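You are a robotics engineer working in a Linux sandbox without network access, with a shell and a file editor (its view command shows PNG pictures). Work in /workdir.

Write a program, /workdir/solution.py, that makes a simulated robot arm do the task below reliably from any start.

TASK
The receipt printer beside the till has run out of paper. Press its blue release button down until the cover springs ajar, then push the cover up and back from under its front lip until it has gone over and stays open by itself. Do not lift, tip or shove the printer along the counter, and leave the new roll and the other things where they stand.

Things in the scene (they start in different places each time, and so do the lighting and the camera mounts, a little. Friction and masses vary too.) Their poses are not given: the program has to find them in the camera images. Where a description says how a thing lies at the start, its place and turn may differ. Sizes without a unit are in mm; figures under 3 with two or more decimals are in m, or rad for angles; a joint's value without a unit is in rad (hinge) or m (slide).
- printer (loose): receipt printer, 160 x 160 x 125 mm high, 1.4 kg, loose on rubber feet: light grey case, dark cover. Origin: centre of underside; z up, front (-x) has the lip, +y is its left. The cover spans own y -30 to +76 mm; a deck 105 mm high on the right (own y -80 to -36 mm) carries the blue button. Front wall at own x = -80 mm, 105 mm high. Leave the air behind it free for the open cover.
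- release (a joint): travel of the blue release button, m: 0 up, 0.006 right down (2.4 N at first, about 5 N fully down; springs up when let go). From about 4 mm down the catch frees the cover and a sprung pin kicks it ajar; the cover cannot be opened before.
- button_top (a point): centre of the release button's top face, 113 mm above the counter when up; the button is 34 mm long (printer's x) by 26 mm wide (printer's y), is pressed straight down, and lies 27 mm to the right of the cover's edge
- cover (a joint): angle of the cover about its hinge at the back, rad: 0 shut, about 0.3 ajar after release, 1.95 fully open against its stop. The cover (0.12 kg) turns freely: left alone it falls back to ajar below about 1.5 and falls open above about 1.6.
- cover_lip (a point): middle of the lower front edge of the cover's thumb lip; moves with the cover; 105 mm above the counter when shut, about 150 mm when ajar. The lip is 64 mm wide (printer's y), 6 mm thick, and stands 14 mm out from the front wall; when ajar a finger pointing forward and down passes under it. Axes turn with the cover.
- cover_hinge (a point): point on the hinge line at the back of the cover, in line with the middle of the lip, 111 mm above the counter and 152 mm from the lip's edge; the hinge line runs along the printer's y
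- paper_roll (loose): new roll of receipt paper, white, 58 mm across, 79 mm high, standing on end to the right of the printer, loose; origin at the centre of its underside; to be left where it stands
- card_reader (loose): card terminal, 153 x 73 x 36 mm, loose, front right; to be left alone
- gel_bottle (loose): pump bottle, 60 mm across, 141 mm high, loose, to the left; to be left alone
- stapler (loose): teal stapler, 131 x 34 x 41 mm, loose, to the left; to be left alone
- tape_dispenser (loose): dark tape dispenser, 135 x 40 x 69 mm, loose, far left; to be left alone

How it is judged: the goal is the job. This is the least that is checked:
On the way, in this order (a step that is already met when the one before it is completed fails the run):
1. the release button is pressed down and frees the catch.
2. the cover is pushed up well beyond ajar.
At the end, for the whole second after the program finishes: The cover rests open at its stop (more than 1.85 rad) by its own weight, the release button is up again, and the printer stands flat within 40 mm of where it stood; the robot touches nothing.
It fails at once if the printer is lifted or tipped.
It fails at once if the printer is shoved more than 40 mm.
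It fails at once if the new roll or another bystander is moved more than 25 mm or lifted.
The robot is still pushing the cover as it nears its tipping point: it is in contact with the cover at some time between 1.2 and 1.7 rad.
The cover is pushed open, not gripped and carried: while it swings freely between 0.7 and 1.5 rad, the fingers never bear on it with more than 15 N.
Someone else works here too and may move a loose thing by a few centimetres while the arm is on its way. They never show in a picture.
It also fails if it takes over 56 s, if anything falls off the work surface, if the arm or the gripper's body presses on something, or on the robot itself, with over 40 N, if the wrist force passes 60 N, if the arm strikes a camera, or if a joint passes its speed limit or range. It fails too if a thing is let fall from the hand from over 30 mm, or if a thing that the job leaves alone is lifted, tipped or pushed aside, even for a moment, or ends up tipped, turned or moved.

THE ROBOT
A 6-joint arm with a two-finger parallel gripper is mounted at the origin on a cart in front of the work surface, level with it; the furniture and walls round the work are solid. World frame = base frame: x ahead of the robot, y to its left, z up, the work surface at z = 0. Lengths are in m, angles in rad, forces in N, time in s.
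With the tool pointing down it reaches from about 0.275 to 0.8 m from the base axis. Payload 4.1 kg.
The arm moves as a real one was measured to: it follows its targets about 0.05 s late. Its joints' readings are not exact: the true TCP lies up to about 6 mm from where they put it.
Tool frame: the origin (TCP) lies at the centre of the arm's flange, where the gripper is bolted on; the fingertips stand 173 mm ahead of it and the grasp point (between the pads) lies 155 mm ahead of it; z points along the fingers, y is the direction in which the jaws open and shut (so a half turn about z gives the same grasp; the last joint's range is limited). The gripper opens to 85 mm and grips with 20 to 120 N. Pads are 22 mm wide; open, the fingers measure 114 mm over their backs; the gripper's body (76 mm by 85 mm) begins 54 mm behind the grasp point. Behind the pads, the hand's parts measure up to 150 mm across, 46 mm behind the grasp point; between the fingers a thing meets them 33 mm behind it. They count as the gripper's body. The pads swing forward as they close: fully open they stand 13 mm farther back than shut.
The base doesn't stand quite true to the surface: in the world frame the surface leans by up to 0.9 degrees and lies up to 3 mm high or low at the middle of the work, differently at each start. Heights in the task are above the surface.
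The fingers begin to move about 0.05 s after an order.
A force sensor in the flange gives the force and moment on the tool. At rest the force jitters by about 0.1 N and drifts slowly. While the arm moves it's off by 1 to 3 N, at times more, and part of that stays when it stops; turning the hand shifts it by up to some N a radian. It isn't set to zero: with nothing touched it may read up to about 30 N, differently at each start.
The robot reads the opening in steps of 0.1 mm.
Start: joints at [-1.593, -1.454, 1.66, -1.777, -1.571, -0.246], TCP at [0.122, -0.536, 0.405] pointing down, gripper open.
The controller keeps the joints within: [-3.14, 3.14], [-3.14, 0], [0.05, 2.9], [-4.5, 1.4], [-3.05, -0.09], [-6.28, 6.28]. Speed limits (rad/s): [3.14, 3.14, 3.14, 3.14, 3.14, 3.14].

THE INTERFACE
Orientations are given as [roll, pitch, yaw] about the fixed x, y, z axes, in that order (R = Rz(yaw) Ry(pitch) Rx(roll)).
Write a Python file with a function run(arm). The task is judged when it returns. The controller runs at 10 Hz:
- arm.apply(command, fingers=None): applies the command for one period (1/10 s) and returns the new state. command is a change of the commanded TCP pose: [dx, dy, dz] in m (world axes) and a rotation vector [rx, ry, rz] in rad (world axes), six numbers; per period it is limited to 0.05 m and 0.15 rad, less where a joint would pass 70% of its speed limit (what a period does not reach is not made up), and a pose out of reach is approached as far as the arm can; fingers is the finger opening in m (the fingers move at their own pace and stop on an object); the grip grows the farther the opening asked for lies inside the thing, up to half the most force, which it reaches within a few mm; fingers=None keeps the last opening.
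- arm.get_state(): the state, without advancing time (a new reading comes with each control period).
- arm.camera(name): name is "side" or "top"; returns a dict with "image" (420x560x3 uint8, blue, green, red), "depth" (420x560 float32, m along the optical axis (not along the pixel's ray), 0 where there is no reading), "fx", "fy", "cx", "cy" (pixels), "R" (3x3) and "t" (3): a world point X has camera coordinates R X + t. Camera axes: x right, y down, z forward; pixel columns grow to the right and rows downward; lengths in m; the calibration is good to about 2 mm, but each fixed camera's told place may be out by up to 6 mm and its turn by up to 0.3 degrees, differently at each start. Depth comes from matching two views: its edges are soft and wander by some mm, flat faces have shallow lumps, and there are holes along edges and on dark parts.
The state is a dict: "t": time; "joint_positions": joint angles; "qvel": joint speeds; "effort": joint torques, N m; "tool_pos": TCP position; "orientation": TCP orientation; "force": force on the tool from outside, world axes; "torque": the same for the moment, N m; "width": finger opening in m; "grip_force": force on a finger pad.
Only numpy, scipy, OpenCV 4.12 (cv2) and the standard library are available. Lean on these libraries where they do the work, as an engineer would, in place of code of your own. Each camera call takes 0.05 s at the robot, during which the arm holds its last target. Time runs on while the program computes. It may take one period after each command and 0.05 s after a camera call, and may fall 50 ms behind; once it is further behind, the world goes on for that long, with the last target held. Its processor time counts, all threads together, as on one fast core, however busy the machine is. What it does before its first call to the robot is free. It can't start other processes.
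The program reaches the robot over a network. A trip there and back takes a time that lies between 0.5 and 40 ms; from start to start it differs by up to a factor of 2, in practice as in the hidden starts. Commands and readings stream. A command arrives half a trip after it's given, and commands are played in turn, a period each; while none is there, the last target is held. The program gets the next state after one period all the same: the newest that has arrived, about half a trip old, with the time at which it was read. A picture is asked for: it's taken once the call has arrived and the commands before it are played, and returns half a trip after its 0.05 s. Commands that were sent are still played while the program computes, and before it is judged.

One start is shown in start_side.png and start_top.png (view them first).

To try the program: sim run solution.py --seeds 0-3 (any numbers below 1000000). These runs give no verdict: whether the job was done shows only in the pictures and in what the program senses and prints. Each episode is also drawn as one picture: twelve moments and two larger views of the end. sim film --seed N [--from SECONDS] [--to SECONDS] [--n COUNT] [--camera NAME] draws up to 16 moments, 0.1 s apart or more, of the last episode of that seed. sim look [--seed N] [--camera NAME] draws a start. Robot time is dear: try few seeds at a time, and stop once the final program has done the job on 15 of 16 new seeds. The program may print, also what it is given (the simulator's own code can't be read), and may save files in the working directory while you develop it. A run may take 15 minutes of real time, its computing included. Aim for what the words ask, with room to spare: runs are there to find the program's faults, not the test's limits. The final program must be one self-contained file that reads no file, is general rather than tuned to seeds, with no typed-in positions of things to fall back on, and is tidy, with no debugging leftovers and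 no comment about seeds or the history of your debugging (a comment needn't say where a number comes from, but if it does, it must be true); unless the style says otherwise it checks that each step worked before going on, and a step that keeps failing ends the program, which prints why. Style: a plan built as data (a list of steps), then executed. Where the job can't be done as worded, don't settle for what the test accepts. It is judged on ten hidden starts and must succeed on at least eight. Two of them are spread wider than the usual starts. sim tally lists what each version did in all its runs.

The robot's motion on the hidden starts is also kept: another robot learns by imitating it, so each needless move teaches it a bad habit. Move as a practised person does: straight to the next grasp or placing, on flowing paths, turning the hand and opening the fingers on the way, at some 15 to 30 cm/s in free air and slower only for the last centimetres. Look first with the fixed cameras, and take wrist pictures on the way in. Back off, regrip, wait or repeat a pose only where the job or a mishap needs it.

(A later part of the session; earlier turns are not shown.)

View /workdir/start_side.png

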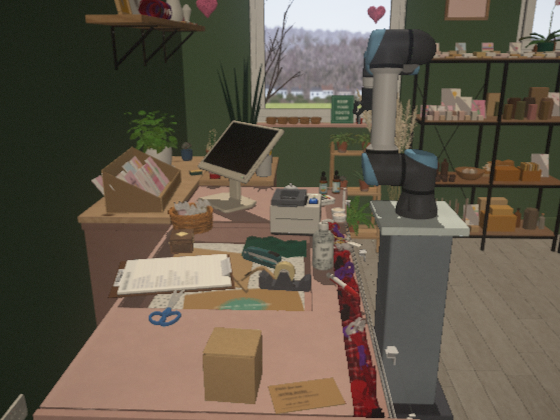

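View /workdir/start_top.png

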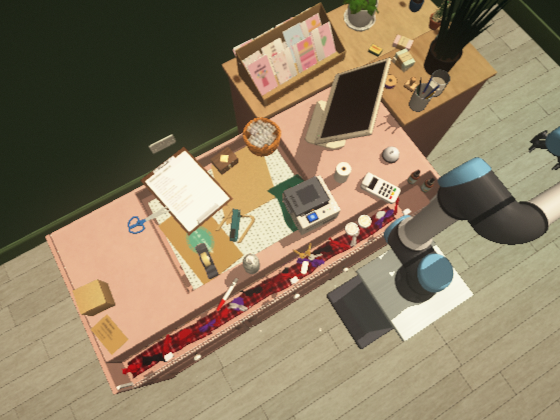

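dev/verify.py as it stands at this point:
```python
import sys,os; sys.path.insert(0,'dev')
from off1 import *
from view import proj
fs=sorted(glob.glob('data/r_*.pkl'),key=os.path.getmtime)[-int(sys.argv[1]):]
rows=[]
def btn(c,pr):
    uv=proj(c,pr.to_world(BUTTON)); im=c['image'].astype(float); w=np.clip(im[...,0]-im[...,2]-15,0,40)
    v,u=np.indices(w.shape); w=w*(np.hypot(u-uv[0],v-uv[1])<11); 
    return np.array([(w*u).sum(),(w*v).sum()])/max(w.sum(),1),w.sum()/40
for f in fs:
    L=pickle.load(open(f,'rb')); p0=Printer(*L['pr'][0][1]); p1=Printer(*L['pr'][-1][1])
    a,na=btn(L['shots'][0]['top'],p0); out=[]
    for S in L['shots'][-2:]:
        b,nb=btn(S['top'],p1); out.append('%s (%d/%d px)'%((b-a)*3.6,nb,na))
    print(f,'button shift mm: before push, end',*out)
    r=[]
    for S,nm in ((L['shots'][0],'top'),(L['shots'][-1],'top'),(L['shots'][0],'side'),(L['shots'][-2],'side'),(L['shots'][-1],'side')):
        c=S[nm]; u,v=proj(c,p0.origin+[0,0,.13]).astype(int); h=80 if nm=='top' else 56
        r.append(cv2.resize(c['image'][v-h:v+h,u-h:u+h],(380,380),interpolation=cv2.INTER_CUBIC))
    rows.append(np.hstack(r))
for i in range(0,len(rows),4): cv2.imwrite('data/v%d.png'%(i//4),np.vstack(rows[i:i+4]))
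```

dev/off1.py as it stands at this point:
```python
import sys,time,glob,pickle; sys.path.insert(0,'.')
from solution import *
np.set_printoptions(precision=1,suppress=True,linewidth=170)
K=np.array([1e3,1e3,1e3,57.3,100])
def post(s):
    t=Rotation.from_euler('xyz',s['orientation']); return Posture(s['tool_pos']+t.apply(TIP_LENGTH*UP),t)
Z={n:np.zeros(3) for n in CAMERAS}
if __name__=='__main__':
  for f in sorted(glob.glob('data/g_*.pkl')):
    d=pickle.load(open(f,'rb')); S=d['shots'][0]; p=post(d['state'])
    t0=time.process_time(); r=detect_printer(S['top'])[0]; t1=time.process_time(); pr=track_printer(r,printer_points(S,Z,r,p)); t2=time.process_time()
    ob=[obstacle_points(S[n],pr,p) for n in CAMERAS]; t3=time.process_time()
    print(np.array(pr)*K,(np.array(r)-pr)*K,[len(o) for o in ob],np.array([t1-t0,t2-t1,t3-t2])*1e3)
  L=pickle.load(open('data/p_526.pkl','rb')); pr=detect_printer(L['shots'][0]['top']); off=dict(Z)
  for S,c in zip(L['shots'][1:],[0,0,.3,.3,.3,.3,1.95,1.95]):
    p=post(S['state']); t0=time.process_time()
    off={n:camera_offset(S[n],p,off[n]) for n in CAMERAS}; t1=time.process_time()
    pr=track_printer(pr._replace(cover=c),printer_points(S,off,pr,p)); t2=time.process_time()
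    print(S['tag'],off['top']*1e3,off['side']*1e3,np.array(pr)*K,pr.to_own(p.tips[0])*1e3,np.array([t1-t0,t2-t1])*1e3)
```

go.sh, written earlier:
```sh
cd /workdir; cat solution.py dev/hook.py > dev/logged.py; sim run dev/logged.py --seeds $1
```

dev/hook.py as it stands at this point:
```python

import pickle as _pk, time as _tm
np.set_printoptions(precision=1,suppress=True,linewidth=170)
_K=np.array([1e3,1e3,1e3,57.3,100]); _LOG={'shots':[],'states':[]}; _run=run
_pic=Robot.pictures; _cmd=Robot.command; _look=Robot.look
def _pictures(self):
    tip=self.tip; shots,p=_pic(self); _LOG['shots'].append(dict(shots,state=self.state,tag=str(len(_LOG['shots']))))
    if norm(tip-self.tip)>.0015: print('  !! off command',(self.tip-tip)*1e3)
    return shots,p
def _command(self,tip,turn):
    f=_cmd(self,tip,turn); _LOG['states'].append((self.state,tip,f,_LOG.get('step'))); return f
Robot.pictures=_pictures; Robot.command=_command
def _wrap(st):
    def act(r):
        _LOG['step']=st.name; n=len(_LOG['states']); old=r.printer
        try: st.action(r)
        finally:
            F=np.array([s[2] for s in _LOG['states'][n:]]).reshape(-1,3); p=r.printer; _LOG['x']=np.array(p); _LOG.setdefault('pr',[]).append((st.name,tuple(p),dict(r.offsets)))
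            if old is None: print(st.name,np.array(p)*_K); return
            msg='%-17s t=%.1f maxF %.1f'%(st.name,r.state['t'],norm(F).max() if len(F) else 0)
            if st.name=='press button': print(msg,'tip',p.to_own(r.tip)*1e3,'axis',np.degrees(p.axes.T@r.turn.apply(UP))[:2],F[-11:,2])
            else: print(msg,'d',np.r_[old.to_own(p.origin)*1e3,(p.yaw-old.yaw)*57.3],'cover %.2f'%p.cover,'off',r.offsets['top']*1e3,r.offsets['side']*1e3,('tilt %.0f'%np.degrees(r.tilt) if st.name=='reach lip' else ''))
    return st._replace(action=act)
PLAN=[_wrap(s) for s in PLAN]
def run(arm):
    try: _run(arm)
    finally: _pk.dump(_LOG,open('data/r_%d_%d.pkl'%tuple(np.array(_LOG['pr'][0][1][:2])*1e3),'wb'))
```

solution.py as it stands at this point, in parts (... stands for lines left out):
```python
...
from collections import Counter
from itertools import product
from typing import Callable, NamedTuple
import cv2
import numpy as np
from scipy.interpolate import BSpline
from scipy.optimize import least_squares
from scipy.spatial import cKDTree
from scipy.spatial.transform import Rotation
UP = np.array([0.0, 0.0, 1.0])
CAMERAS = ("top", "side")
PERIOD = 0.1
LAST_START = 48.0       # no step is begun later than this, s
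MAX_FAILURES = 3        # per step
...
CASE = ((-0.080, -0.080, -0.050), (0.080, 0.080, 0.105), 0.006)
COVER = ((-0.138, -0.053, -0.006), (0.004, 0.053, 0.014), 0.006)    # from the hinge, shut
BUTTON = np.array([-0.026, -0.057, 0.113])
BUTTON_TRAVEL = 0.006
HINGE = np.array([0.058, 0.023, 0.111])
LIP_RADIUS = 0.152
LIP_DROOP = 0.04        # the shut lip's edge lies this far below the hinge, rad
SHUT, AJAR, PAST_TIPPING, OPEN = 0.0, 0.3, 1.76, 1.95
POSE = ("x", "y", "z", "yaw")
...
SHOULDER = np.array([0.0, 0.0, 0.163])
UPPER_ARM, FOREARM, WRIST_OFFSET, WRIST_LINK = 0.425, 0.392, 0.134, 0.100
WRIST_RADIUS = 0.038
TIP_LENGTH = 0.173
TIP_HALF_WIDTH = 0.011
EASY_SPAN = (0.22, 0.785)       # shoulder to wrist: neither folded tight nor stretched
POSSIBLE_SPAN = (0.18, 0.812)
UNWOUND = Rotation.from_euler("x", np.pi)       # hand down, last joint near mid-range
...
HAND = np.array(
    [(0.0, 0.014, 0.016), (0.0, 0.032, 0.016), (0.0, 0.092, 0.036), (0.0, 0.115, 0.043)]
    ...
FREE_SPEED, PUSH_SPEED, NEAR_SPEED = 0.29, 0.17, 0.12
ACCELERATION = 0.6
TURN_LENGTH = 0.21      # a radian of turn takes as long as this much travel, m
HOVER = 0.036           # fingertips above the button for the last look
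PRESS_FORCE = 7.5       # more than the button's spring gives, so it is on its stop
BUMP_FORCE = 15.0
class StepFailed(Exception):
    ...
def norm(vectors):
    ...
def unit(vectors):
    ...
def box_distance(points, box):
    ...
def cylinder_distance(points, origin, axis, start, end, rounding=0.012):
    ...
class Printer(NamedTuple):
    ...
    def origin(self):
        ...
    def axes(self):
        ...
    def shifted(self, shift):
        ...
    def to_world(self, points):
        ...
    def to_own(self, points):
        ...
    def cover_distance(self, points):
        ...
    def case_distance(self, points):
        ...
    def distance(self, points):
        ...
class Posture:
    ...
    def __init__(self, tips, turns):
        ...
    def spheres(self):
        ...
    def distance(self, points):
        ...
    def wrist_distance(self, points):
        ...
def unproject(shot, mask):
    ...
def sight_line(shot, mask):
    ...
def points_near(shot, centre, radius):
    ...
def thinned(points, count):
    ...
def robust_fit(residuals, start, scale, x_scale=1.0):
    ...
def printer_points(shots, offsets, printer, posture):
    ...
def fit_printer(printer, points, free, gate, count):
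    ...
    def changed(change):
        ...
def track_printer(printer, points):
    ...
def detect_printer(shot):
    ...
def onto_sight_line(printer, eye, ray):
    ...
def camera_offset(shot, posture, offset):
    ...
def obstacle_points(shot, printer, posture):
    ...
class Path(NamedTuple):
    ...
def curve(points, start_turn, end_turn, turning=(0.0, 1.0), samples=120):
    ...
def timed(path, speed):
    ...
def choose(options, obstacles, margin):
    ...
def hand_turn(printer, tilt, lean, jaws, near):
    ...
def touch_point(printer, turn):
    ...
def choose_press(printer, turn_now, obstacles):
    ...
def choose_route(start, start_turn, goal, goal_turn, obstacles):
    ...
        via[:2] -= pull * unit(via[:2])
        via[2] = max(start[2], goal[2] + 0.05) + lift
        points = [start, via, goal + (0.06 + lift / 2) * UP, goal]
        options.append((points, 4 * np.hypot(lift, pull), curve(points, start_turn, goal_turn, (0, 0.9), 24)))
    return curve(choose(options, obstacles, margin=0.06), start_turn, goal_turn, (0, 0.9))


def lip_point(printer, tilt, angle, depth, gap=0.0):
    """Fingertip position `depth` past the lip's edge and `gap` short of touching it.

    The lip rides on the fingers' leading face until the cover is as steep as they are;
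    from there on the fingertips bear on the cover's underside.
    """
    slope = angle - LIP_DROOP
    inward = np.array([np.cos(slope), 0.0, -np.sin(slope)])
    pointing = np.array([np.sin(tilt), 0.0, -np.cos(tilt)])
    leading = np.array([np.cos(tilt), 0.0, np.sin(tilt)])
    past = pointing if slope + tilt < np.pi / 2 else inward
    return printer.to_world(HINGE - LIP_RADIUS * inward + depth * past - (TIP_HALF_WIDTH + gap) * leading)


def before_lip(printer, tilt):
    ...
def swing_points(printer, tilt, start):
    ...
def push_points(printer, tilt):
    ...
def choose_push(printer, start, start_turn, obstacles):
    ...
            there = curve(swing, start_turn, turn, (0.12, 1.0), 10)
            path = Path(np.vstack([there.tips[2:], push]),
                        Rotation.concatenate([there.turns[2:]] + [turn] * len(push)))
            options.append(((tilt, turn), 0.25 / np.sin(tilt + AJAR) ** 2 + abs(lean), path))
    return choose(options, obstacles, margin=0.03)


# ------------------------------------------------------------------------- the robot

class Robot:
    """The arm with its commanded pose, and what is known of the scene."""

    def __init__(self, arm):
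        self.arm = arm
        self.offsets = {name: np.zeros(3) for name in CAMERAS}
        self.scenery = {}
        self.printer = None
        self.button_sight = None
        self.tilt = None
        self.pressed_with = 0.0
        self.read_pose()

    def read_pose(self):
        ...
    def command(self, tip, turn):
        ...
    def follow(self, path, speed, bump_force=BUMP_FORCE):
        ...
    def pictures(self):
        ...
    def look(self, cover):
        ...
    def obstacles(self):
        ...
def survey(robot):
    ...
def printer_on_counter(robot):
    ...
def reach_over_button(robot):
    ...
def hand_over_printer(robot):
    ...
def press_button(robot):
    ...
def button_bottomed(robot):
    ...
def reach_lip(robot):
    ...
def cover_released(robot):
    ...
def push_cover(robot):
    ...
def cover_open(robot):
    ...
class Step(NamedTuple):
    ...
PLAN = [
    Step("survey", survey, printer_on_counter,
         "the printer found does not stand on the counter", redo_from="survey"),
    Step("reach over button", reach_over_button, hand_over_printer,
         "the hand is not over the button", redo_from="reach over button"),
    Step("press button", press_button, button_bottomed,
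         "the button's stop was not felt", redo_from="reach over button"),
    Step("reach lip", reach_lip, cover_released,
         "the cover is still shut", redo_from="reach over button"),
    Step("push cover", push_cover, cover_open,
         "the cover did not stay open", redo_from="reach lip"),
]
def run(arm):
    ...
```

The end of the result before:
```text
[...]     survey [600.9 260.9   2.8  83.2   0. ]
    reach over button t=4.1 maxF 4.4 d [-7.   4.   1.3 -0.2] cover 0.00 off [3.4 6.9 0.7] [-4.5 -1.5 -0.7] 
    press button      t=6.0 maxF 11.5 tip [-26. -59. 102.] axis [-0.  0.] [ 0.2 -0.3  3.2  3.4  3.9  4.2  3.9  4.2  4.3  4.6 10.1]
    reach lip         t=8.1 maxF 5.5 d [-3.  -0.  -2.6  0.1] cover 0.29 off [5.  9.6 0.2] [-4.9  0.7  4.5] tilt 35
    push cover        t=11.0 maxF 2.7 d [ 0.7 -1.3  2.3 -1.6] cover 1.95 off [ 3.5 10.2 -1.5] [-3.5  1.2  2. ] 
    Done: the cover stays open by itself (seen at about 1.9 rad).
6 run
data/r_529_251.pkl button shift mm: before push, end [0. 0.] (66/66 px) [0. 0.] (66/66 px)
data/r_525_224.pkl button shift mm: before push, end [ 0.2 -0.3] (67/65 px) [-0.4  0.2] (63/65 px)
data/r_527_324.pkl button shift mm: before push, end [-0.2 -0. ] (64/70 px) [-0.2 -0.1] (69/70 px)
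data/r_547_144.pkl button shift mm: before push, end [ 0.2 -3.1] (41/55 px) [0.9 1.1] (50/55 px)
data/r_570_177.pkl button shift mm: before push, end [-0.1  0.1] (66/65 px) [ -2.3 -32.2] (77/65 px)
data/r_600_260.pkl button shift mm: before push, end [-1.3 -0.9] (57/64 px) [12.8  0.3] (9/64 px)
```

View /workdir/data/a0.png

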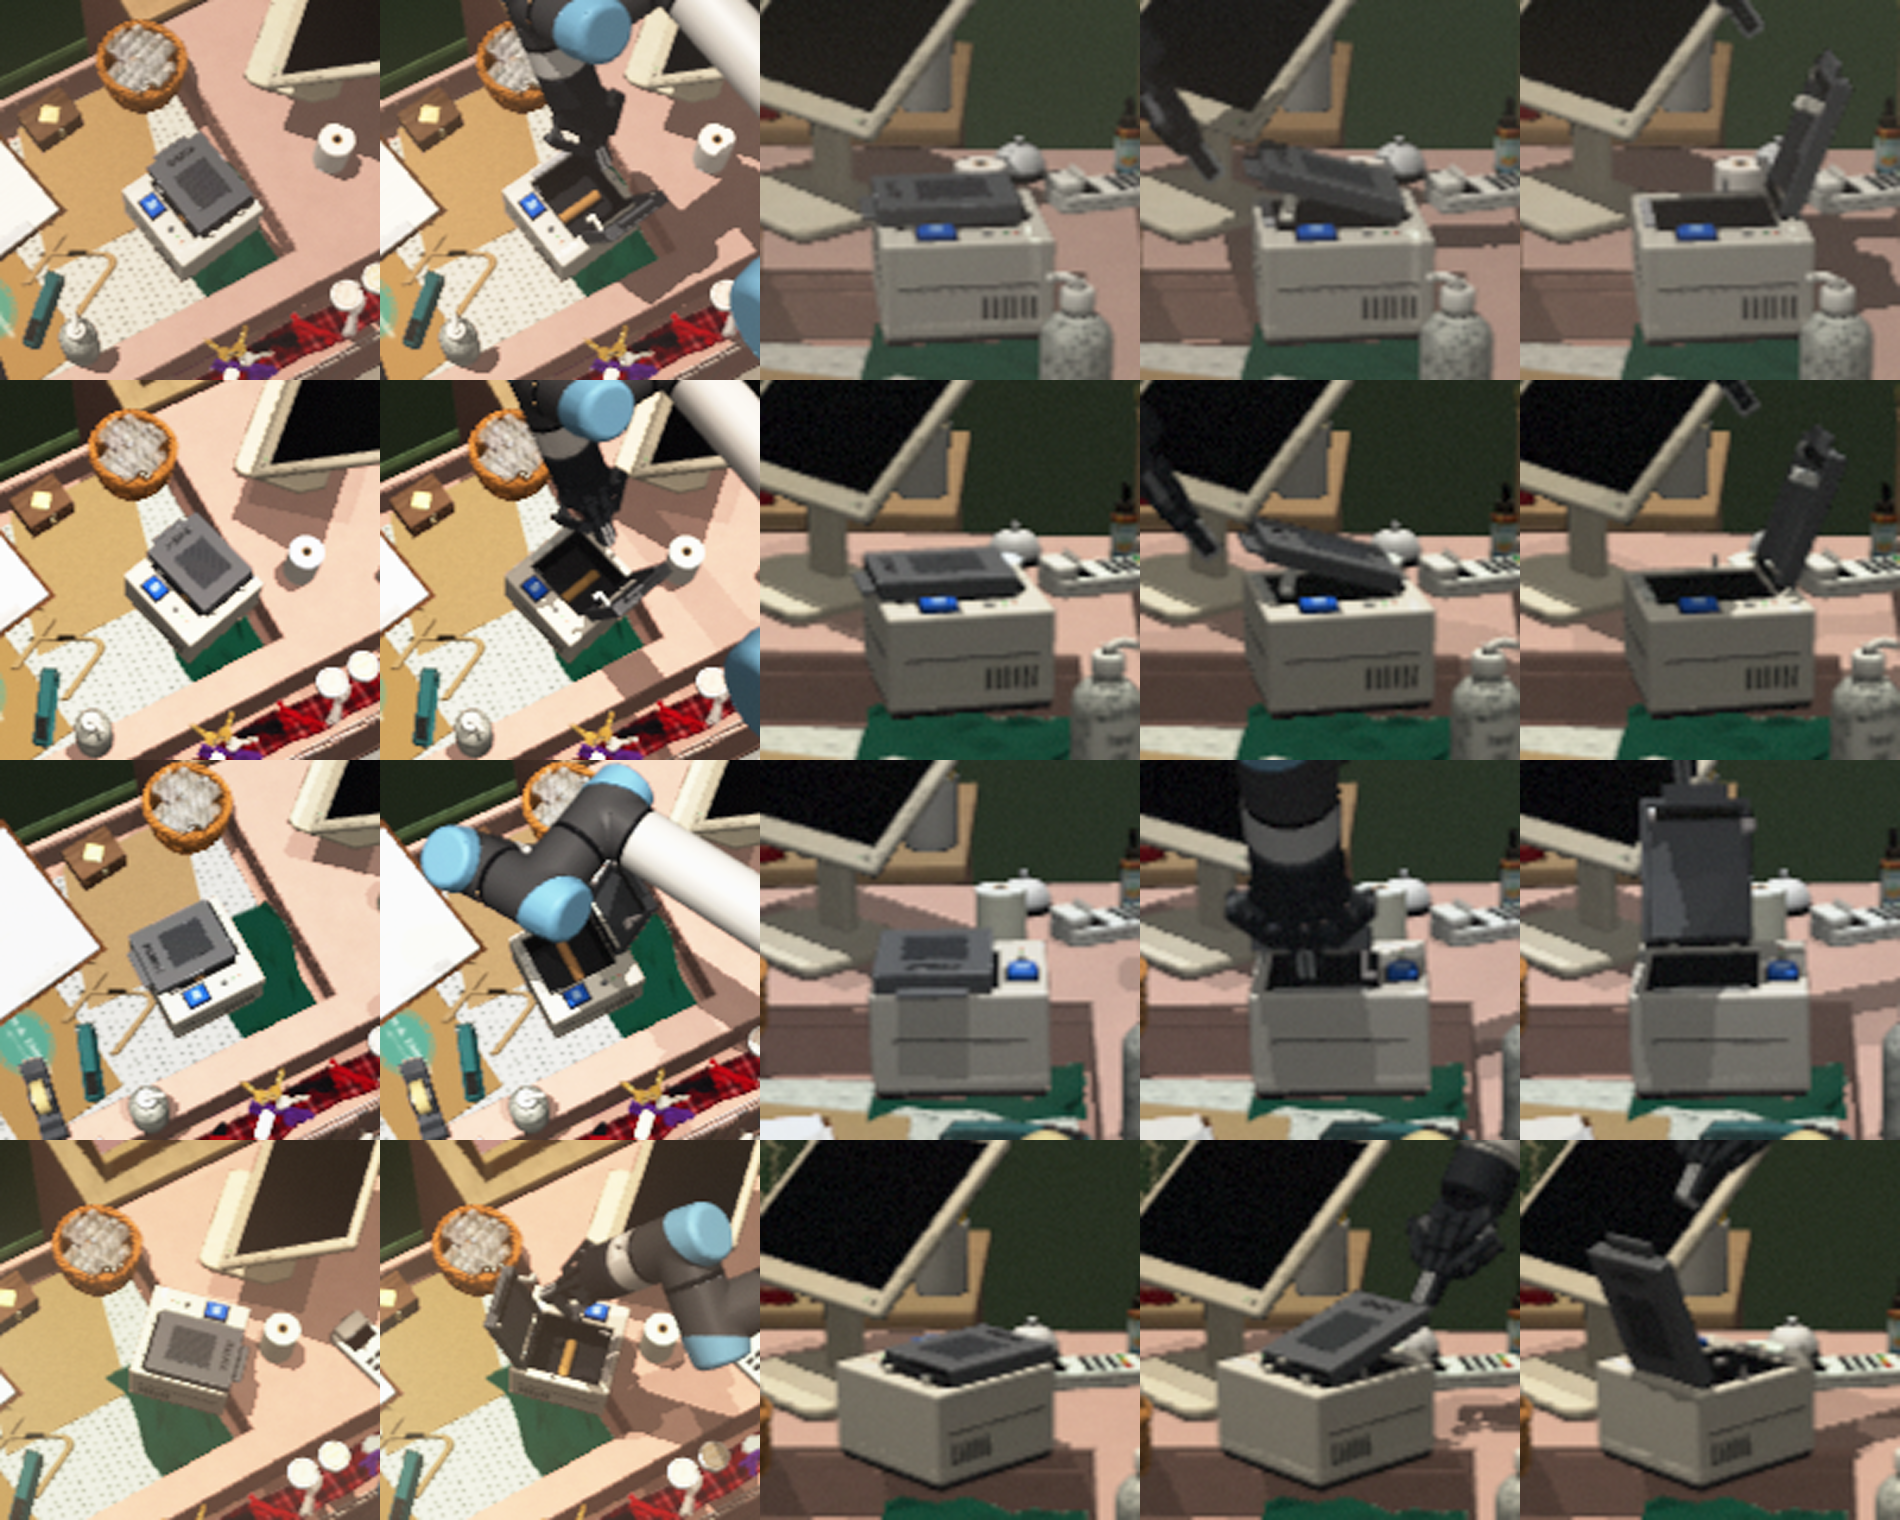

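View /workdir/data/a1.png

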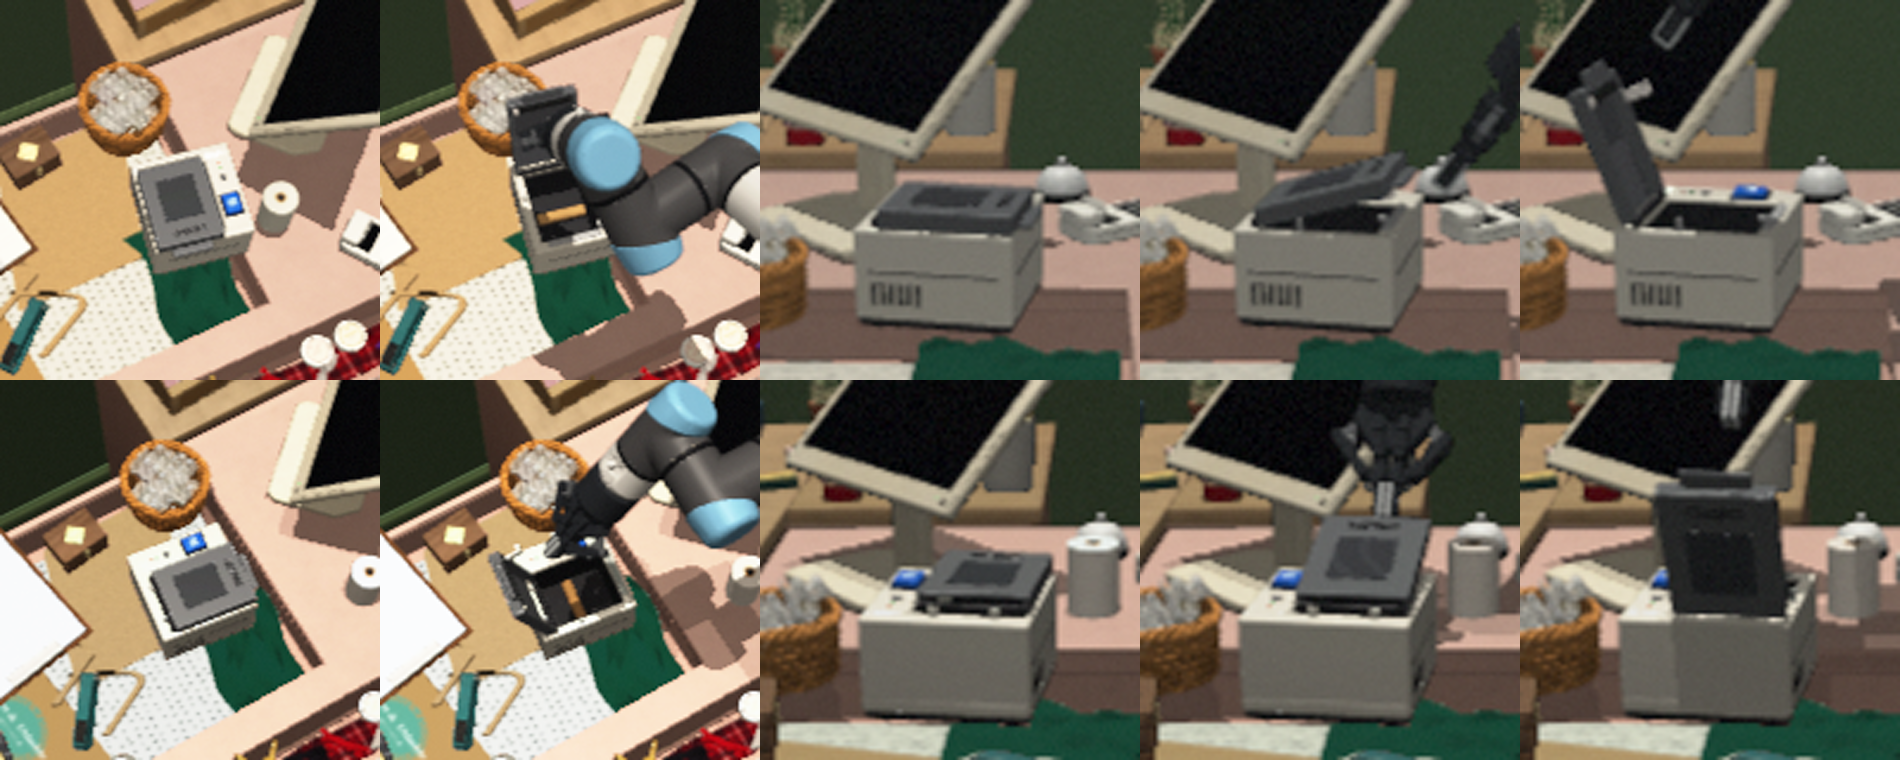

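```bash
cd /workdir; bash dev/go.sh 106-111 | grep -v -e drawn -e printed | cut -c1-150; python3 dev/verify.py 6; python3 -c "
import cv2,numpy as np
cv2.imwrite('data/a0.png',cv2.resize(np.vstack([cv2.imread('data/v0.png'),cv2.imread('data/v1.png')]),None,fx=.8,fy=.8))"; sim run solution.py --seeds 112-115
```

View /workdir/data/a0.png

```text
seed 106: ran (11.63 s, 0.1 s of it while the program computed)
  peaks (forces smoothed over 0.04 s; joint_speed as a share of its limit): {'wrist_N': 15.89, 'joint_speed': 0.41}
    survey [ 501.1  132.6  -14.2 -163.6    0. ]
    reach over button t=3.9 maxF 2.8 d [ 2.5 -5.8 10.7 -0. ] cover 0.00 off [ 3.2 -5.  -8.9] [-0.3 10.2  7.9] 
    press button      t=5.3 maxF 14.4 tip [-26.  -59.  106.5] axis [ 0. -0.] [-0.1  0.1 -0.3  3.   3.5  4.4  4.2  4.5  4.7  5.  13.2]
    reach lip         t=7.4 maxF 4.4 d [-2.6 -2.9  1.3 -0.5] cover 0.29 off [  2.2  -8.7 -10.9] [-4.1  8.8  3.6] tilt 35
    push cover        t=10.3 maxF 3.3 d [ 2.3  0.4 -2.5 -3.2] cover 1.99 off [ 0.3 -8.3 -9.8] [-0.8 10.5  7.1] 
    Done: the cover stays open by itself (seen at about 2.0 rad).
seed 107: ran (11.71 s, 0.06 s of it while the program computed)
  peaks (forces smoothed over 0.04 s; joint_speed as a share of its limit): {'wrist_N': 13.04, 'joint_speed': 0.37}
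    survey [583.3 128.8  -0.9   4.    0. ]
    reach over button t=3.7 maxF 3.5 d [ 0.6  4.4 -0.6 -1.6] cover 0.00 off [ 1.2 -4.5  0.8] [5.7 4.6 1.9] 
    press button      t=5.3 maxF 13.0 tip [-26.  -59.  106.1] axis [-0.  0.] [ 0.3 -0.1  0.4  2.4  3.4  3.8  4.2  4.3  4.4  4.7 11.8]
    reach lip         t=7.3 maxF 4.0 d [-2.3 -1.  -0.3  1.3] cover 0.29 off [ 2.7 -2.8 -0.3] [7.4 3.5 3.9] tilt 35
    push cover        t=10.3 maxF 2.2 d [ 1.3 -0.9 -2.7  0. ] cover 1.86 off [ 3.  -3.2 -1.5] [2.9 4.4 5.3] 
    Done: the cover stays open by itself (seen at about 1.9 rad).
seed 108: ran (12.09 s)
  peaks (forces smoothed over 0.04 s; joint_speed as a share of its limit): {'wrist_N': 12.13, 'joint_speed': 0.51}
    survey [582.9 190.3   1.  127.7   0. ]
    reach over button t=4.2 maxF 3.3 d [ 5.2  0.2 -0.7  0.3] cover 0.00 off [ 3.4 -3.8  1.5] [  2.7 -10.9  -4.7] 
    press button      t=5.8 maxF 11.6 tip [-26.  -59.  107.6] axis [ 0. -0.] [-0.3 -0.6  2.6  3.4  3.3  3.9  4.1  4.   4.6  4.3 10.6]
    reach lip         t=7.8 maxF 3.5 d [ 1.  -0.6  1.  -0.3] cover 0.30 off [ 4.4 -4.   0.8] [ -0.7 -14.8  -6.5] tilt 30
    push cover        t=10.8 maxF 2.3 d [-2.1  0.5  2.  -0.2] cover 1.95 off [ 1.6 -1.7 -0.8] [  2.5 -12.   -9.3] 
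    Done: the cover stays open by itself (seen at about 1.9 rad).
seed 109: ran (12.37 s, 0.26 s of it while the program computed)
  peaks (forces smoothed over 0.04 s; joint_speed as a share of its limit): {'wrist_N': 13.57, 'joint_speed': 0.3}
    survey [498.4 359.1   5.4  95.    0. ]
    reach over button t=4.4 maxF 4.1 d [ 7.7 -2.5 -5.5  0.2] cover 0.00 off [-1.9 -6.   6.1] [-3.2  1.2 -3.3] 
    press button      t=6.0 maxF 13.0 tip [-26. -59. 107.] axis [-0.  0.] [-0.5  0.5  2.2  2.6  4.   3.6  4.2  4.1  4.2  4.6 11.6]
    reach lip         t=8.1 maxF 4.3 d [-0.4  2.3 -2.   1.4] cover 0.30 off [-0.2 -6.   7.6] [-5.1  0.5 -2.6] tilt 35
    push cover        t=11.0 maxF 3.5 d [-1.  -0.9  2.6 -0.9] cover 1.96 off [-0.7 -4.8  5.4] [-4.3  2.6 -5.5] 
    Done: the cover stays open by itself (seen at about 2.0 rad).
seed 110: stopped at 5.56 s: the program stopped with an error, or used up its computing time (5.56 s, 0.07 s of it while the program computed)
  peaks (forces smoothed over 0.04 s; joint_speed as a share of its limit): {'wrist_N': 6.38, 'joint_speed': 0.39}
    Traceback (most recent call last):
      File "/workdir/dev/logged.py", line 660, in act
        try: st.action(r)
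             ~~~~~~~~~^^^
      File "/workdir/dev/logged.py", line 573, in reach_lip
        robot.tilt, turn = choose_push(printer, robot.tip, robot.turn, robot.obstacles())
                           ~~~~~~~~~~~^^^^^^^^^^^^^^^^^^^^^^^^^^^^^^^^^^^^^^^^^^^^^^^^^^^
      File "/workdir/dev/logged.py", line 464, in choose_push
        return choose(options, obstacles, margin=0.03)
      File "/workdir/dev/logged.py", line 362, in choose
        raise StepFailed("there is no way that is both clear and within reach")
    program.StepFailed: there is no way that is both clear and within reach
    
    During handling of the above exception, another exception occurred:
    
    AttributeError: 'NoneType' object has no attribute 'degrees'
    
    The above exception was the direct cause of the following exception:
    
    Traceback (most recent call last):
      File "/workdir/dev/logged.py", line 670, in run
        try: _run(arm)
             ~~~~^^^^^
      File "/workdir/dev/logged.py", line 633, in run
        step.action(robot)
        ~~~~~~~~~~~^^^^^^^
      File "/workdir/dev/logged.py", line 666, in act
        else: print(msg,'d',np.r_[old.to_own(p.origin)*1e3,(p.yaw-old.yaw)*57.3],'cover %.2f'%p.cover,'off',r.offsets['top']*1e3,r.offsets['side']*1e3
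                                                                                                                                                      
    TypeError: loop of ufunc does not support argument 0 of type NoneType which has no callable degrees method
    survey [502.8 119.1   1.7 133.6   0. ]
    reach over button t=4.0 maxF 4.5 d [-4.9 -7.3 -3.9 -0.7] cover 0.00 off [-7.8 -1.6  3.8] [-1.8 -0.8 15.8] 
    press button      t=5.5 maxF 8.0 tip [-26.  -59.  107.6] axis [ 0. -0.] [-0.1  0.5  2.9  2.9  3.9  4.3  4.   4.7  4.4  4.7  7.6]
seed 111: ran (11.87 s, 0.23 s of it while the program computed)
  peaks (forces smoothed over 0.04 s; joint_speed as a share of its limit): {'wrist_N': 13.63, 'joint_speed': 0.48}
    survey [462.5 166.5   7.2 170.5   0. ]
    reach over button t=3.8 maxF 3.2 d [ 1.5 -5.  -5.2 -1.4] cover 0.00 off [ 0.6 -4.8  4.7] [-1.5 -0.4  4.2] 
    press button      t=5.6 maxF 13.7 tip [-26.  -59.  104.8] axis [ 0. -0.] [ 0.3  0.6 -0.1  3.5  3.5  4.5  4.5  4.7  4.7  4.7 12.6]
    reach lip         t=7.6 maxF 4.9 d [-3.3  0.   0.4  1. ] cover 0.30 off [-2.4 -4.2  4.4] [-4.7  0.1  3.1] tilt 35
    push cover        t=10.5 maxF 2.5 d [ 2.1 -1.6  0.8 -2.6] cover 1.89 off [-2.9 -5.3  3. ] [ 0.6 -0.4  4.9] 
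    Done: the cover stays open by itself (seen at about 1.9 rad).
6 run
data/r_583_128.pkl button shift mm: before push, end [ 0.3 -0.7] (60/63 px) [-3.8  0.6] (45/63 px)
data/r_582_190.pkl button shift mm: before push, end [ 0. -0.] (64/64 px) [-0. -0.] (64/64 px)
data/r_498_359.pkl button shift mm: before push, end [-0.3 -0.2] (67/69 px) [-17.3  -1.2] (2/69 px)
data/r_501_132.pkl button shift mm: before push, end [-0.  0.] (66/66 px) [0. 0.] (66/66 px)
data/r_502_119.pkl button shift mm: before push, end [0. 0.] (63/63 px) [1.  5.9] (34/63 px)
data/r_462_166.pkl button shift mm: before push, end [-2.   0.2] (72/69 px) [-2.7  0.1] (68/69 px)
seed 112: ran (12.31 s, 0.24 s of it while the program computed)
  peaks (forces smoothed over 0.04 s; joint_speed as a share of its limit): {'wrist_N': 12.58, 'joint_speed': 0.53}
  printed:
    Done: the cover stays open by itself (seen at about 2.0 rad).
seed 113: ran (11.81 s, 0.07 s of it while the program computed)
  peaks (forces smoothed over 0.04 s; joint_speed as a share of its limit): {'wrist_N': 12.08, 'joint_speed': 0.43}
  printed:
    Done: the cover stays open by itself (seen at about 1.9 rad).
seed 114: ran (11.66 s, 0.05 s of it while the program computed)
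  peaks (forces smoothed over 0.04 s; joint_speed as a share of its limit): {'wrist_N': 12.7, 'joint_speed': 0.38}
  printed:
    Done: the cover stays open by itself (seen at about 1.8 rad).
seed 115: ran (11.72 s, 0.07 s of it while the program computed)
  peaks (forces smoothed over 0.04 s; joint_speed as a share of its limit): {'wrist_N': 12.04, 'joint_speed': 0.35}
  printed:
    Done: the cover stays open by itself (seen at about 1.9 rad).
seed 112 drawn, picture: /workdir/pics/film_48_112.png
seed 113 drawn, picture: /workdir/pics/film_48_113.png
seed 114 drawn, picture: /workdir/pics/film_48_114.png
seed 115 drawn, picture: /workdir/pics/film_48_115.png
4 run
```

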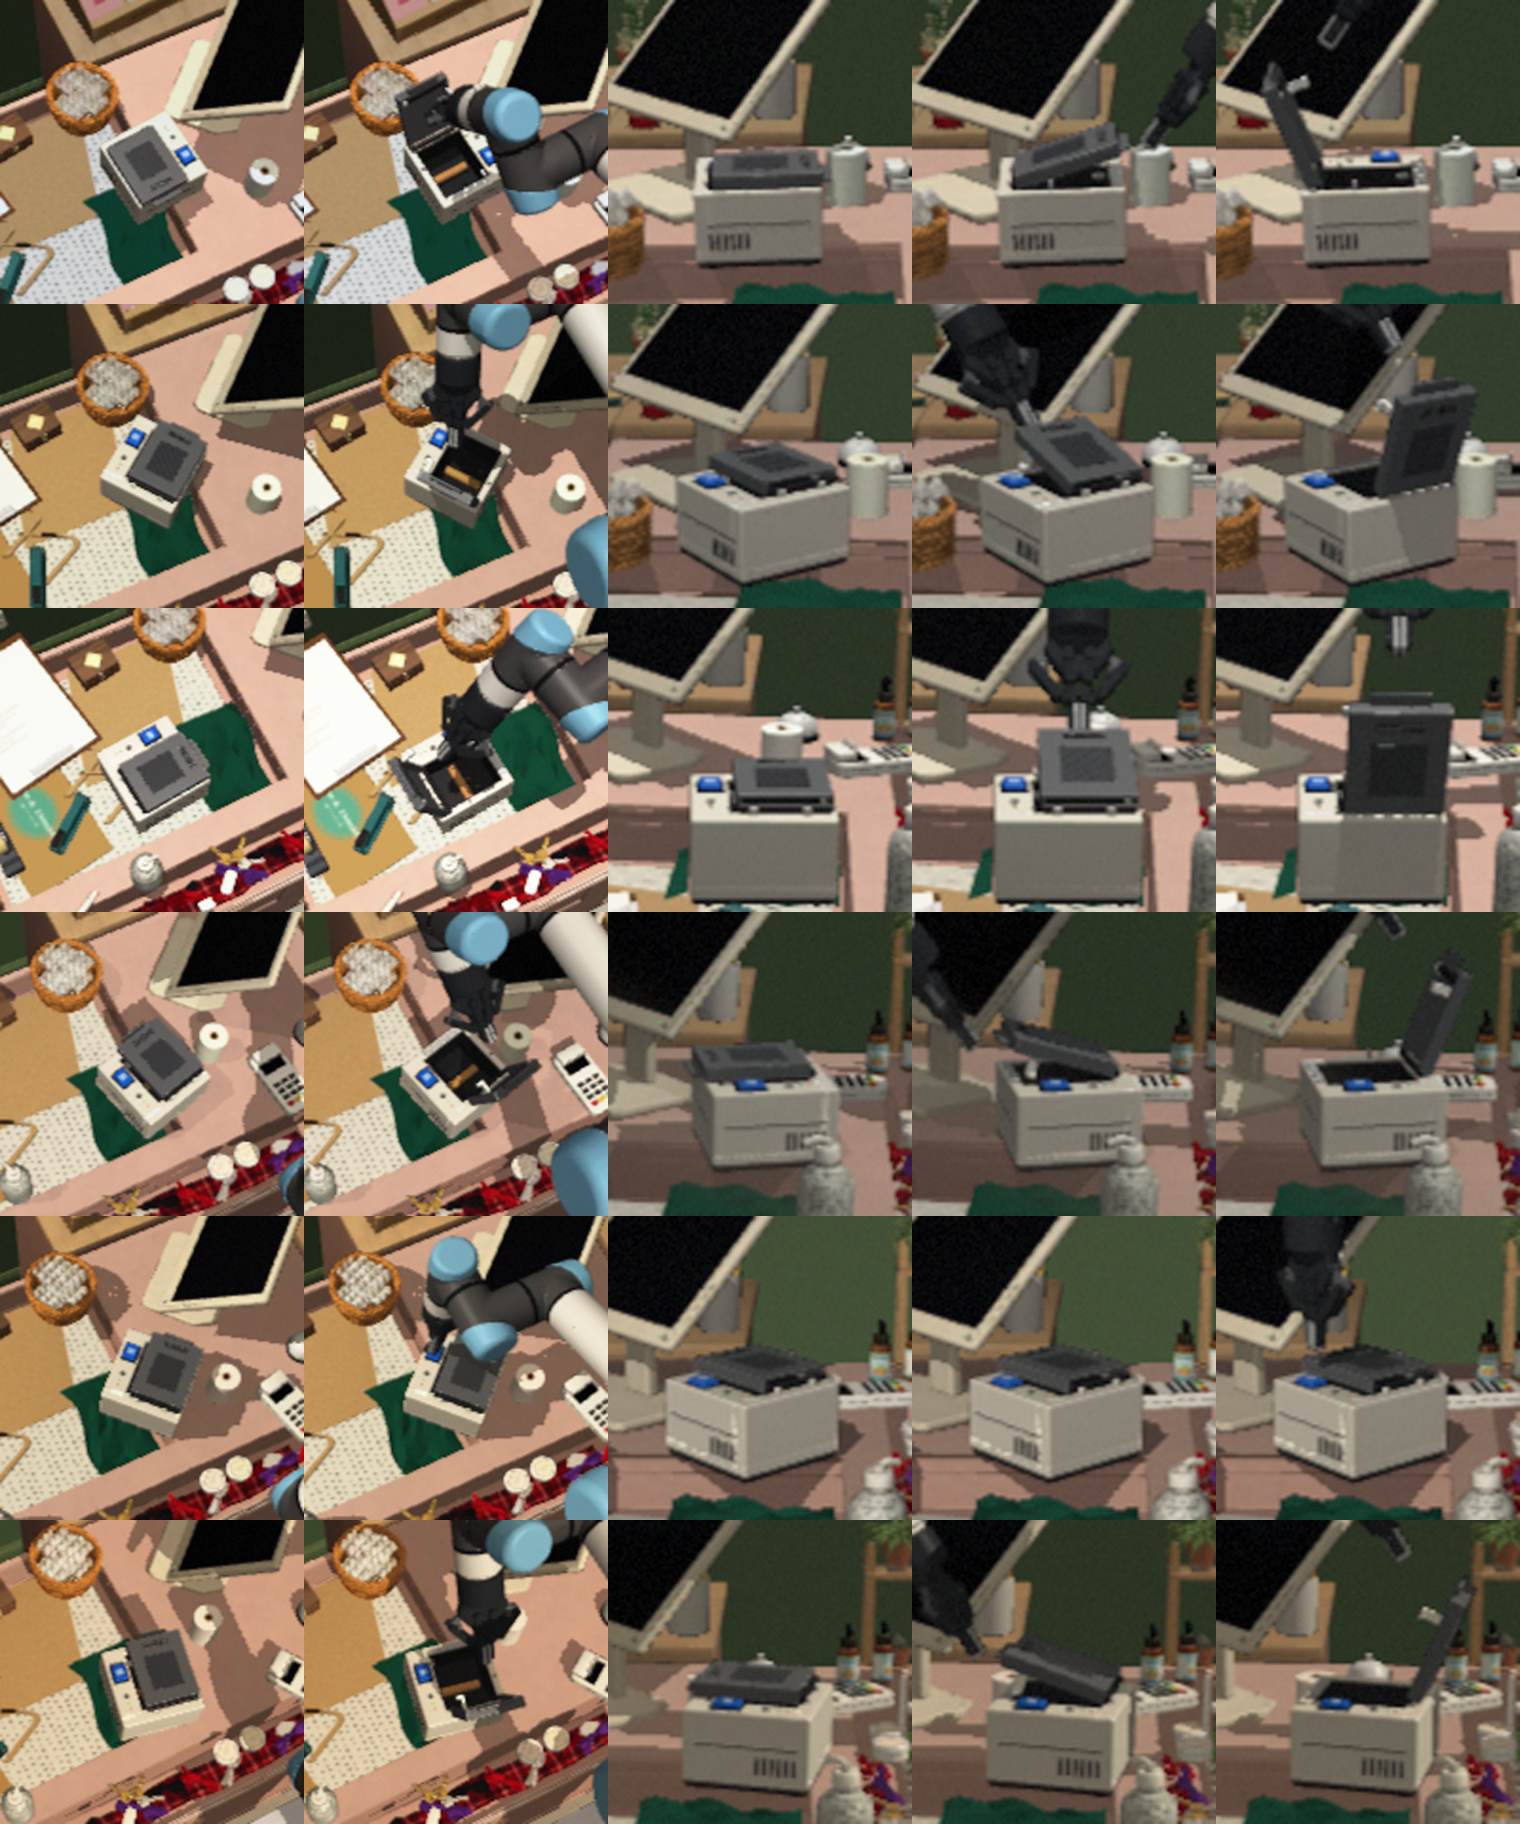

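```bash
cd /workdir; cp solution.py dev/v15of16.py; python3 - <<'E'
s=open('solution.py').read()
def rep(a,b):
    global s
    assert s.count(a)==1,a
    s=s.replace(a,b)
a=s.index('def lip_point'); b=s.index('# ------------------------------------------------------------------------- the robot')
s=s[:a]+'''class Slant(NamedTuple):
    """How the fingers point for the push: tilted to the printer's back, leaning to its left."""
    tilt: float
    lean: float


def lip_point(printer, slant, angle, depth, gap=0.0):
    """Fingertip position `depth` past the lip's edge and `gap` short of touching it.

    The lip rides on the fingers' leading face until the cover is as steep as they are;
    from there on the fingertips bear on the cover's underside. A leaning hand works nearer
    to the end of the lip, so that its knuckles pass beside it.
    """
    tilt, lean = slant
    slope = angle - LIP_DROOP
    inward = np.array([np.cos(slope), 0.0, -np.sin(slope)])
    pointing = np.array([np.sin(tilt), 0.0, -np.cos(tilt)])
    leading = np.array([np.cos(tilt), 0.0, np.sin(tilt)])
    edge = HINGE - LIP_RADIUS * inward - [0.0, 0.02 * lean, 0.0]
    past = pointing if slope + tilt < np.pi / 2 else inward
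    depth = depth - TIP_HALF_WIDTH * abs(np.sin(lean)) / 2
    return printer.to_world(edge + depth * past - (TIP_HALF_WIDTH + gap) * leading)


def before_lip(printer, slant):
    return lip_point(printer, slant, printer.cover, depth=-0.008, gap=0.013)


def swing_points(printer, slant, start):
    """Guide points to the front of the lip; from the button they lead round the cover's corner."""
    goal = before_lip(printer, slant)
    own_start, own_goal = printer.to_own(start), printer.to_own(goal)
    height = own_goal[2] + 0.018
    if own_start[2] > own_goal[2] - 0.02:
        via = [(own_goal[0] - 0.015, own_goal[1], max(height, own_start[2]))]
    else:
        via = [(own_start[0], own_start[1], height - 0.01),
               (own_goal[0] + 0.005, own_start[1] - 0.005, height + 0.005),
               (own_goal[0] - 0.008, own_goal[1] - 0.015, height)]
    return [start, *printer.to_world(via), goal]


def push_points(printer, slant):
    """Guide points in under the lip and along its arc.

    The fingers join the arc below the lip and draw out a little as they rise, so that
    friction helps to lift the lip instead of wedging it towards the hinge.
    """
    start = min(printer.cover, PAST_TIPPING - 0.3)
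    angles = np.r_[start + np.array([-0.09, -0.06, -0.02]), np.linspace(start + 0.05, PAST_TIPPING, 12)]
    depths = np.interp(angles - start, (-0.09, 0.2, 0.6), (0.024, 0.016, 0.015))
    return [lip_point(printer, slant, printer.cover, depth=0.014, gap=0.012),
            *(lip_point(printer, slant, angle, depth) for angle, depth in zip(angles, depths))]


def choose_push(printer, start, start_turn, obstacles):
    """Slant and turn of the hand: well tilted and square on, as far as reach and room allow."""
    options = []
    for tilt, lean in product(np.radians([35, 28, 21, 15, 10]), np.radians([0, -15, 15, -30, 30, -45, 45])):
        slant = Slant(tilt, lean)
        turn = hand_turn(printer, tilt, lean, 0.0, start_turn)
        swing = curve(swing_points(printer, slant, start), start_turn, turn, (0.12, 1.0), 10)
        push = push_points(printer, slant)[1::3]
        path = Path(np.vstack([swing.tips[2:], push]),
                    Rotation.concatenate([swing.turns[2:]] + [turn] * len(push)))
        options.append(((slant, turn), 0.25 / np.sin(tilt + AJAR) ** 2 + abs(lean), path))
    return choose(options, obstacles, margin=0.03)


'''+s[b:]
s=s.replace('robot.tilt','robot.slant').replace('self.tilt = None','self.slant = None')
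open('solution.py','w').write(s)
E
sed -i "s/('tilt %.0f'%np.degrees(r.tilt) if st.name=='reach lip' else '')/(np.degrees(r.slant or 0) if st.name=='reach lip' else '')/" dev/hook.py
cat > dev/off5.py <<'E'
import sys; sys.path.insert(0,'dev')
from off1 import *
import solution as so
L=pickle.load(open('data/r_502_119.pkl','rb')); S=L['shots'][0]; p=post(S['state']); pr=Printer(*L['pr'][1][1]); off=L['pr'][1][2]
ob=np.vstack([obstacle_points(S[n],Printer(*L['pr'][0][1]),p)-off[n] for n in CAMERAS]); ob=ob[(ob[:,2]>.11)&(ob[:,1]<.12)]; tree=cKDTree(ob)
t0=Rotation.from_euler('xyz',S['state']['orientation'])
def clear(path): c,r=Posture(*path).spheres(); return (tree.query(c)[0]-r).min()*1e3
def pclear(path,pr,cov):
    c,r=Posture(*path).spheres(); q=pr._replace(cover=cov); dd=q.cover_distance(c.reshape(-1,3)).reshape(c.shape[:2])-r
    own=q.to_own(c.reshape(-1,3))-HINGE; lip=box_distance(own@cv2.Rodrigues(np.array([0,cov,0.]))[0],((-.152,-.032,-.006),(-.13,.032,0),0)).reshape(c.shape[:2])-r
    return min(dd.min(),lip.min())*1e3
def paths(pr,slant=None):
    turn=choose_press(pr,t0,tree); low=touch_point(pr,turn)-.006*UP; aj=pr._replace(cover=.3)
    if slant is None: slant,t2=choose_push(aj,low,turn,tree)
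    else: t2=hand_turn(aj,*slant,0,turn)
    sw=curve(swing_points(aj,slant,low),turn,t2,(.12,1),40); pu=curve([sw.tips[-1],*push_points(aj,slant)],t2,t2,samples=40)
    return slant,sw,pu
if __name__=='__main__':
  print('seed 110: swing/push clearance to monitor | swing clearance to cover')
  for t in (35,28,21,15,10):
    print(t,end=': ')
    for l in (-45,-30,-15,0,15,30,45):
        _,sw,pu=paths(pr,Slant(*np.radians([t,l]))); print('%4.0f/%4.0f|%3.0f'%(clear(sw),clear(pu),pclear(sw,pr,.3)),end='   ')
    print()
  t=time.process_time(); print(np.degrees(paths(pr)[0]),time.process_time()-t)
  rng=np.random.default_rng(0); n=0
  for i in range(260):
    q=Printer(rng.uniform(.44,.61),rng.uniform(.10,.19),0,rng.uniform(.6,3.0),0)
    if q.distance(ob).min()<.015: continue
    n+=1
    try:
        sl,sw,pu=paths(q)
        if min(clear(sw),clear(pu))<14: print((np.array(q)*K)[[0,1,3]],np.degrees(sl),'%.0f %.0f'%(clear(sw),clear(pu)))
    except StepFailed: print((np.array(q)*K)[[0,1,3]],'FAIL')
  print(n)
E
OMP_NUM_THREADS=1 python3 dev/off5.py
```

```text
seed 110: swing/push clearance to monitor | swing clearance to cover
35:  -40/ -32|  8    -40/ -40|  9    -36/ -40| 10    -18/ -33| 10    -17/ -21| 11    -11/ -18| 11     -8/ -13| 11   
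28:  -40/ -32| 10    -42/ -40| 11    -30/ -42| 11    -18/ -32| 11    -16/ -17| 11     -9/ -11| 11     -6/  -9| 11   
21:  -41/ -28| 11    -41/ -40| 11    -27/ -41| 11    -18/ -24| 11    -11/ -15| 11     -5/  -9| 11     -4/  -7| 11   
15:  -42/ -35| 11    -39/ -40| 11    -24/ -38| 11    -14/ -19| 11     -4/ -11| 11     -1/  -4| 11     -1/  -4| 11   
10:  -40/ -34| 11    -37/ -39| 11    -18/ -35| 11    -11/ -14| 11     -2/  -8| 11      0/  -1| 11      1/  -2| 11   
[10. 30.] 0.052484818000000044
[543.1 165.7 109.1] [10.  0.] 16 10
[541.  130.4  88.2] [ 10. -45.] 10 44
[497.1 113.5  96.3] [ 10. -30.] -1 28
[575.4 120.8  41.5] [ 28. -45.] 6 122
[538.7 126.9 126.8] [28. 45.] -10 -10
[535.6 123.3  67.6] [ 10. -30.] 5 67
[550.9 124.6 131. ] [21. 45.] -1 -14
[589.8 146.   81.7] [ 21. -45.] 7 27
[538.3 117.5 106.7] FAIL
[537.1 100.6 140.6] FAIL
[606.3 153.1  78.3] [ 15. -45.] 12 38
[554.5 128.6 132.1] [15. 45.] 6 -7
[609.  170.3 101.2] [10. 30.] 11 4
[559.3 126.5 139.9] [15. 45.] 18 5
[499.6 115.4  88.2] [ 10. -30.] 1 46
[568.  139.5 115.3] [28. 45.] -9 -10
[558.3 129.5  58.5] [ 15. -45.] 13 105
[534.8 101.1 132.4] FAIL
[561.8 158.1 118.5] [10. 45.] 9 3
[579.7 152.6  99.9] [ 10. -45.] 2 13
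[456.1 100.4  78.8] [ 35. -15.] 13 68
[529.8 120.4 141.3] [15. 45.] 5 -4
[546.2 137.3 118.8] [10. 30.] -5 -8
[534.9 134.9 120.2] [10. 45.] -2 -7
[540.6 130.6  76.1] [ 10. -30.] 12 48
[532.8 155.1 118.4] [15. 30.] 13 9
[464.3 101.2  94. ] [ 10. -30.] 3 55
[465.9 117.9  93.8] [ 10. -30.] 14 63
[527.1 117.5 141.6] [21. 45.] 2 -7
[593.  140.3  90.3] [ 10. -45.] -3 16
[492.1 120.8 123.9] [10. 45.] 5 1
[554.5 151.1 120.8] [10. 45.] 5 -1
[460.7 106.9 107.8] [ 15. -45.] 7 50
[500.5 120.1  73.1] [ 10. -30.] 11 82
[597.6 137.5  87.4] [ 10. -45.] -5 17
[543.9 159.8 125.2] [15. 45.] 11 11
[568.4 143.7 131.8] [21. 30.] 11 2
[551.7 161.9 115. ] [10. 15.] 13 9
[513.  112.3 125.6] [15. 45.] -10 -15
[493.8 133.9 102.3] [ 10. -30.] 13 29
[520.8 111.7  84.7] [ 10. -30.] -1 33
[504.8 121.9  74.9] [ 10. -30.] 11 75
[465.4 107.9 135.8] [10. 45.] 16 14
[586.3 180.1 104.5] [10.  0.] 14 13
[562.1 135.9 103. ] [ 10. -45.] -9 2
[505.5 115.6 139.2] [10. 30.] 2 3
[519.9 129.3 135.4] [10. 30.] 3 -1
[541.2 132.  135.6] [15. 45.] 6 -1
[540.7 118.6 118.3] FAIL
218
```

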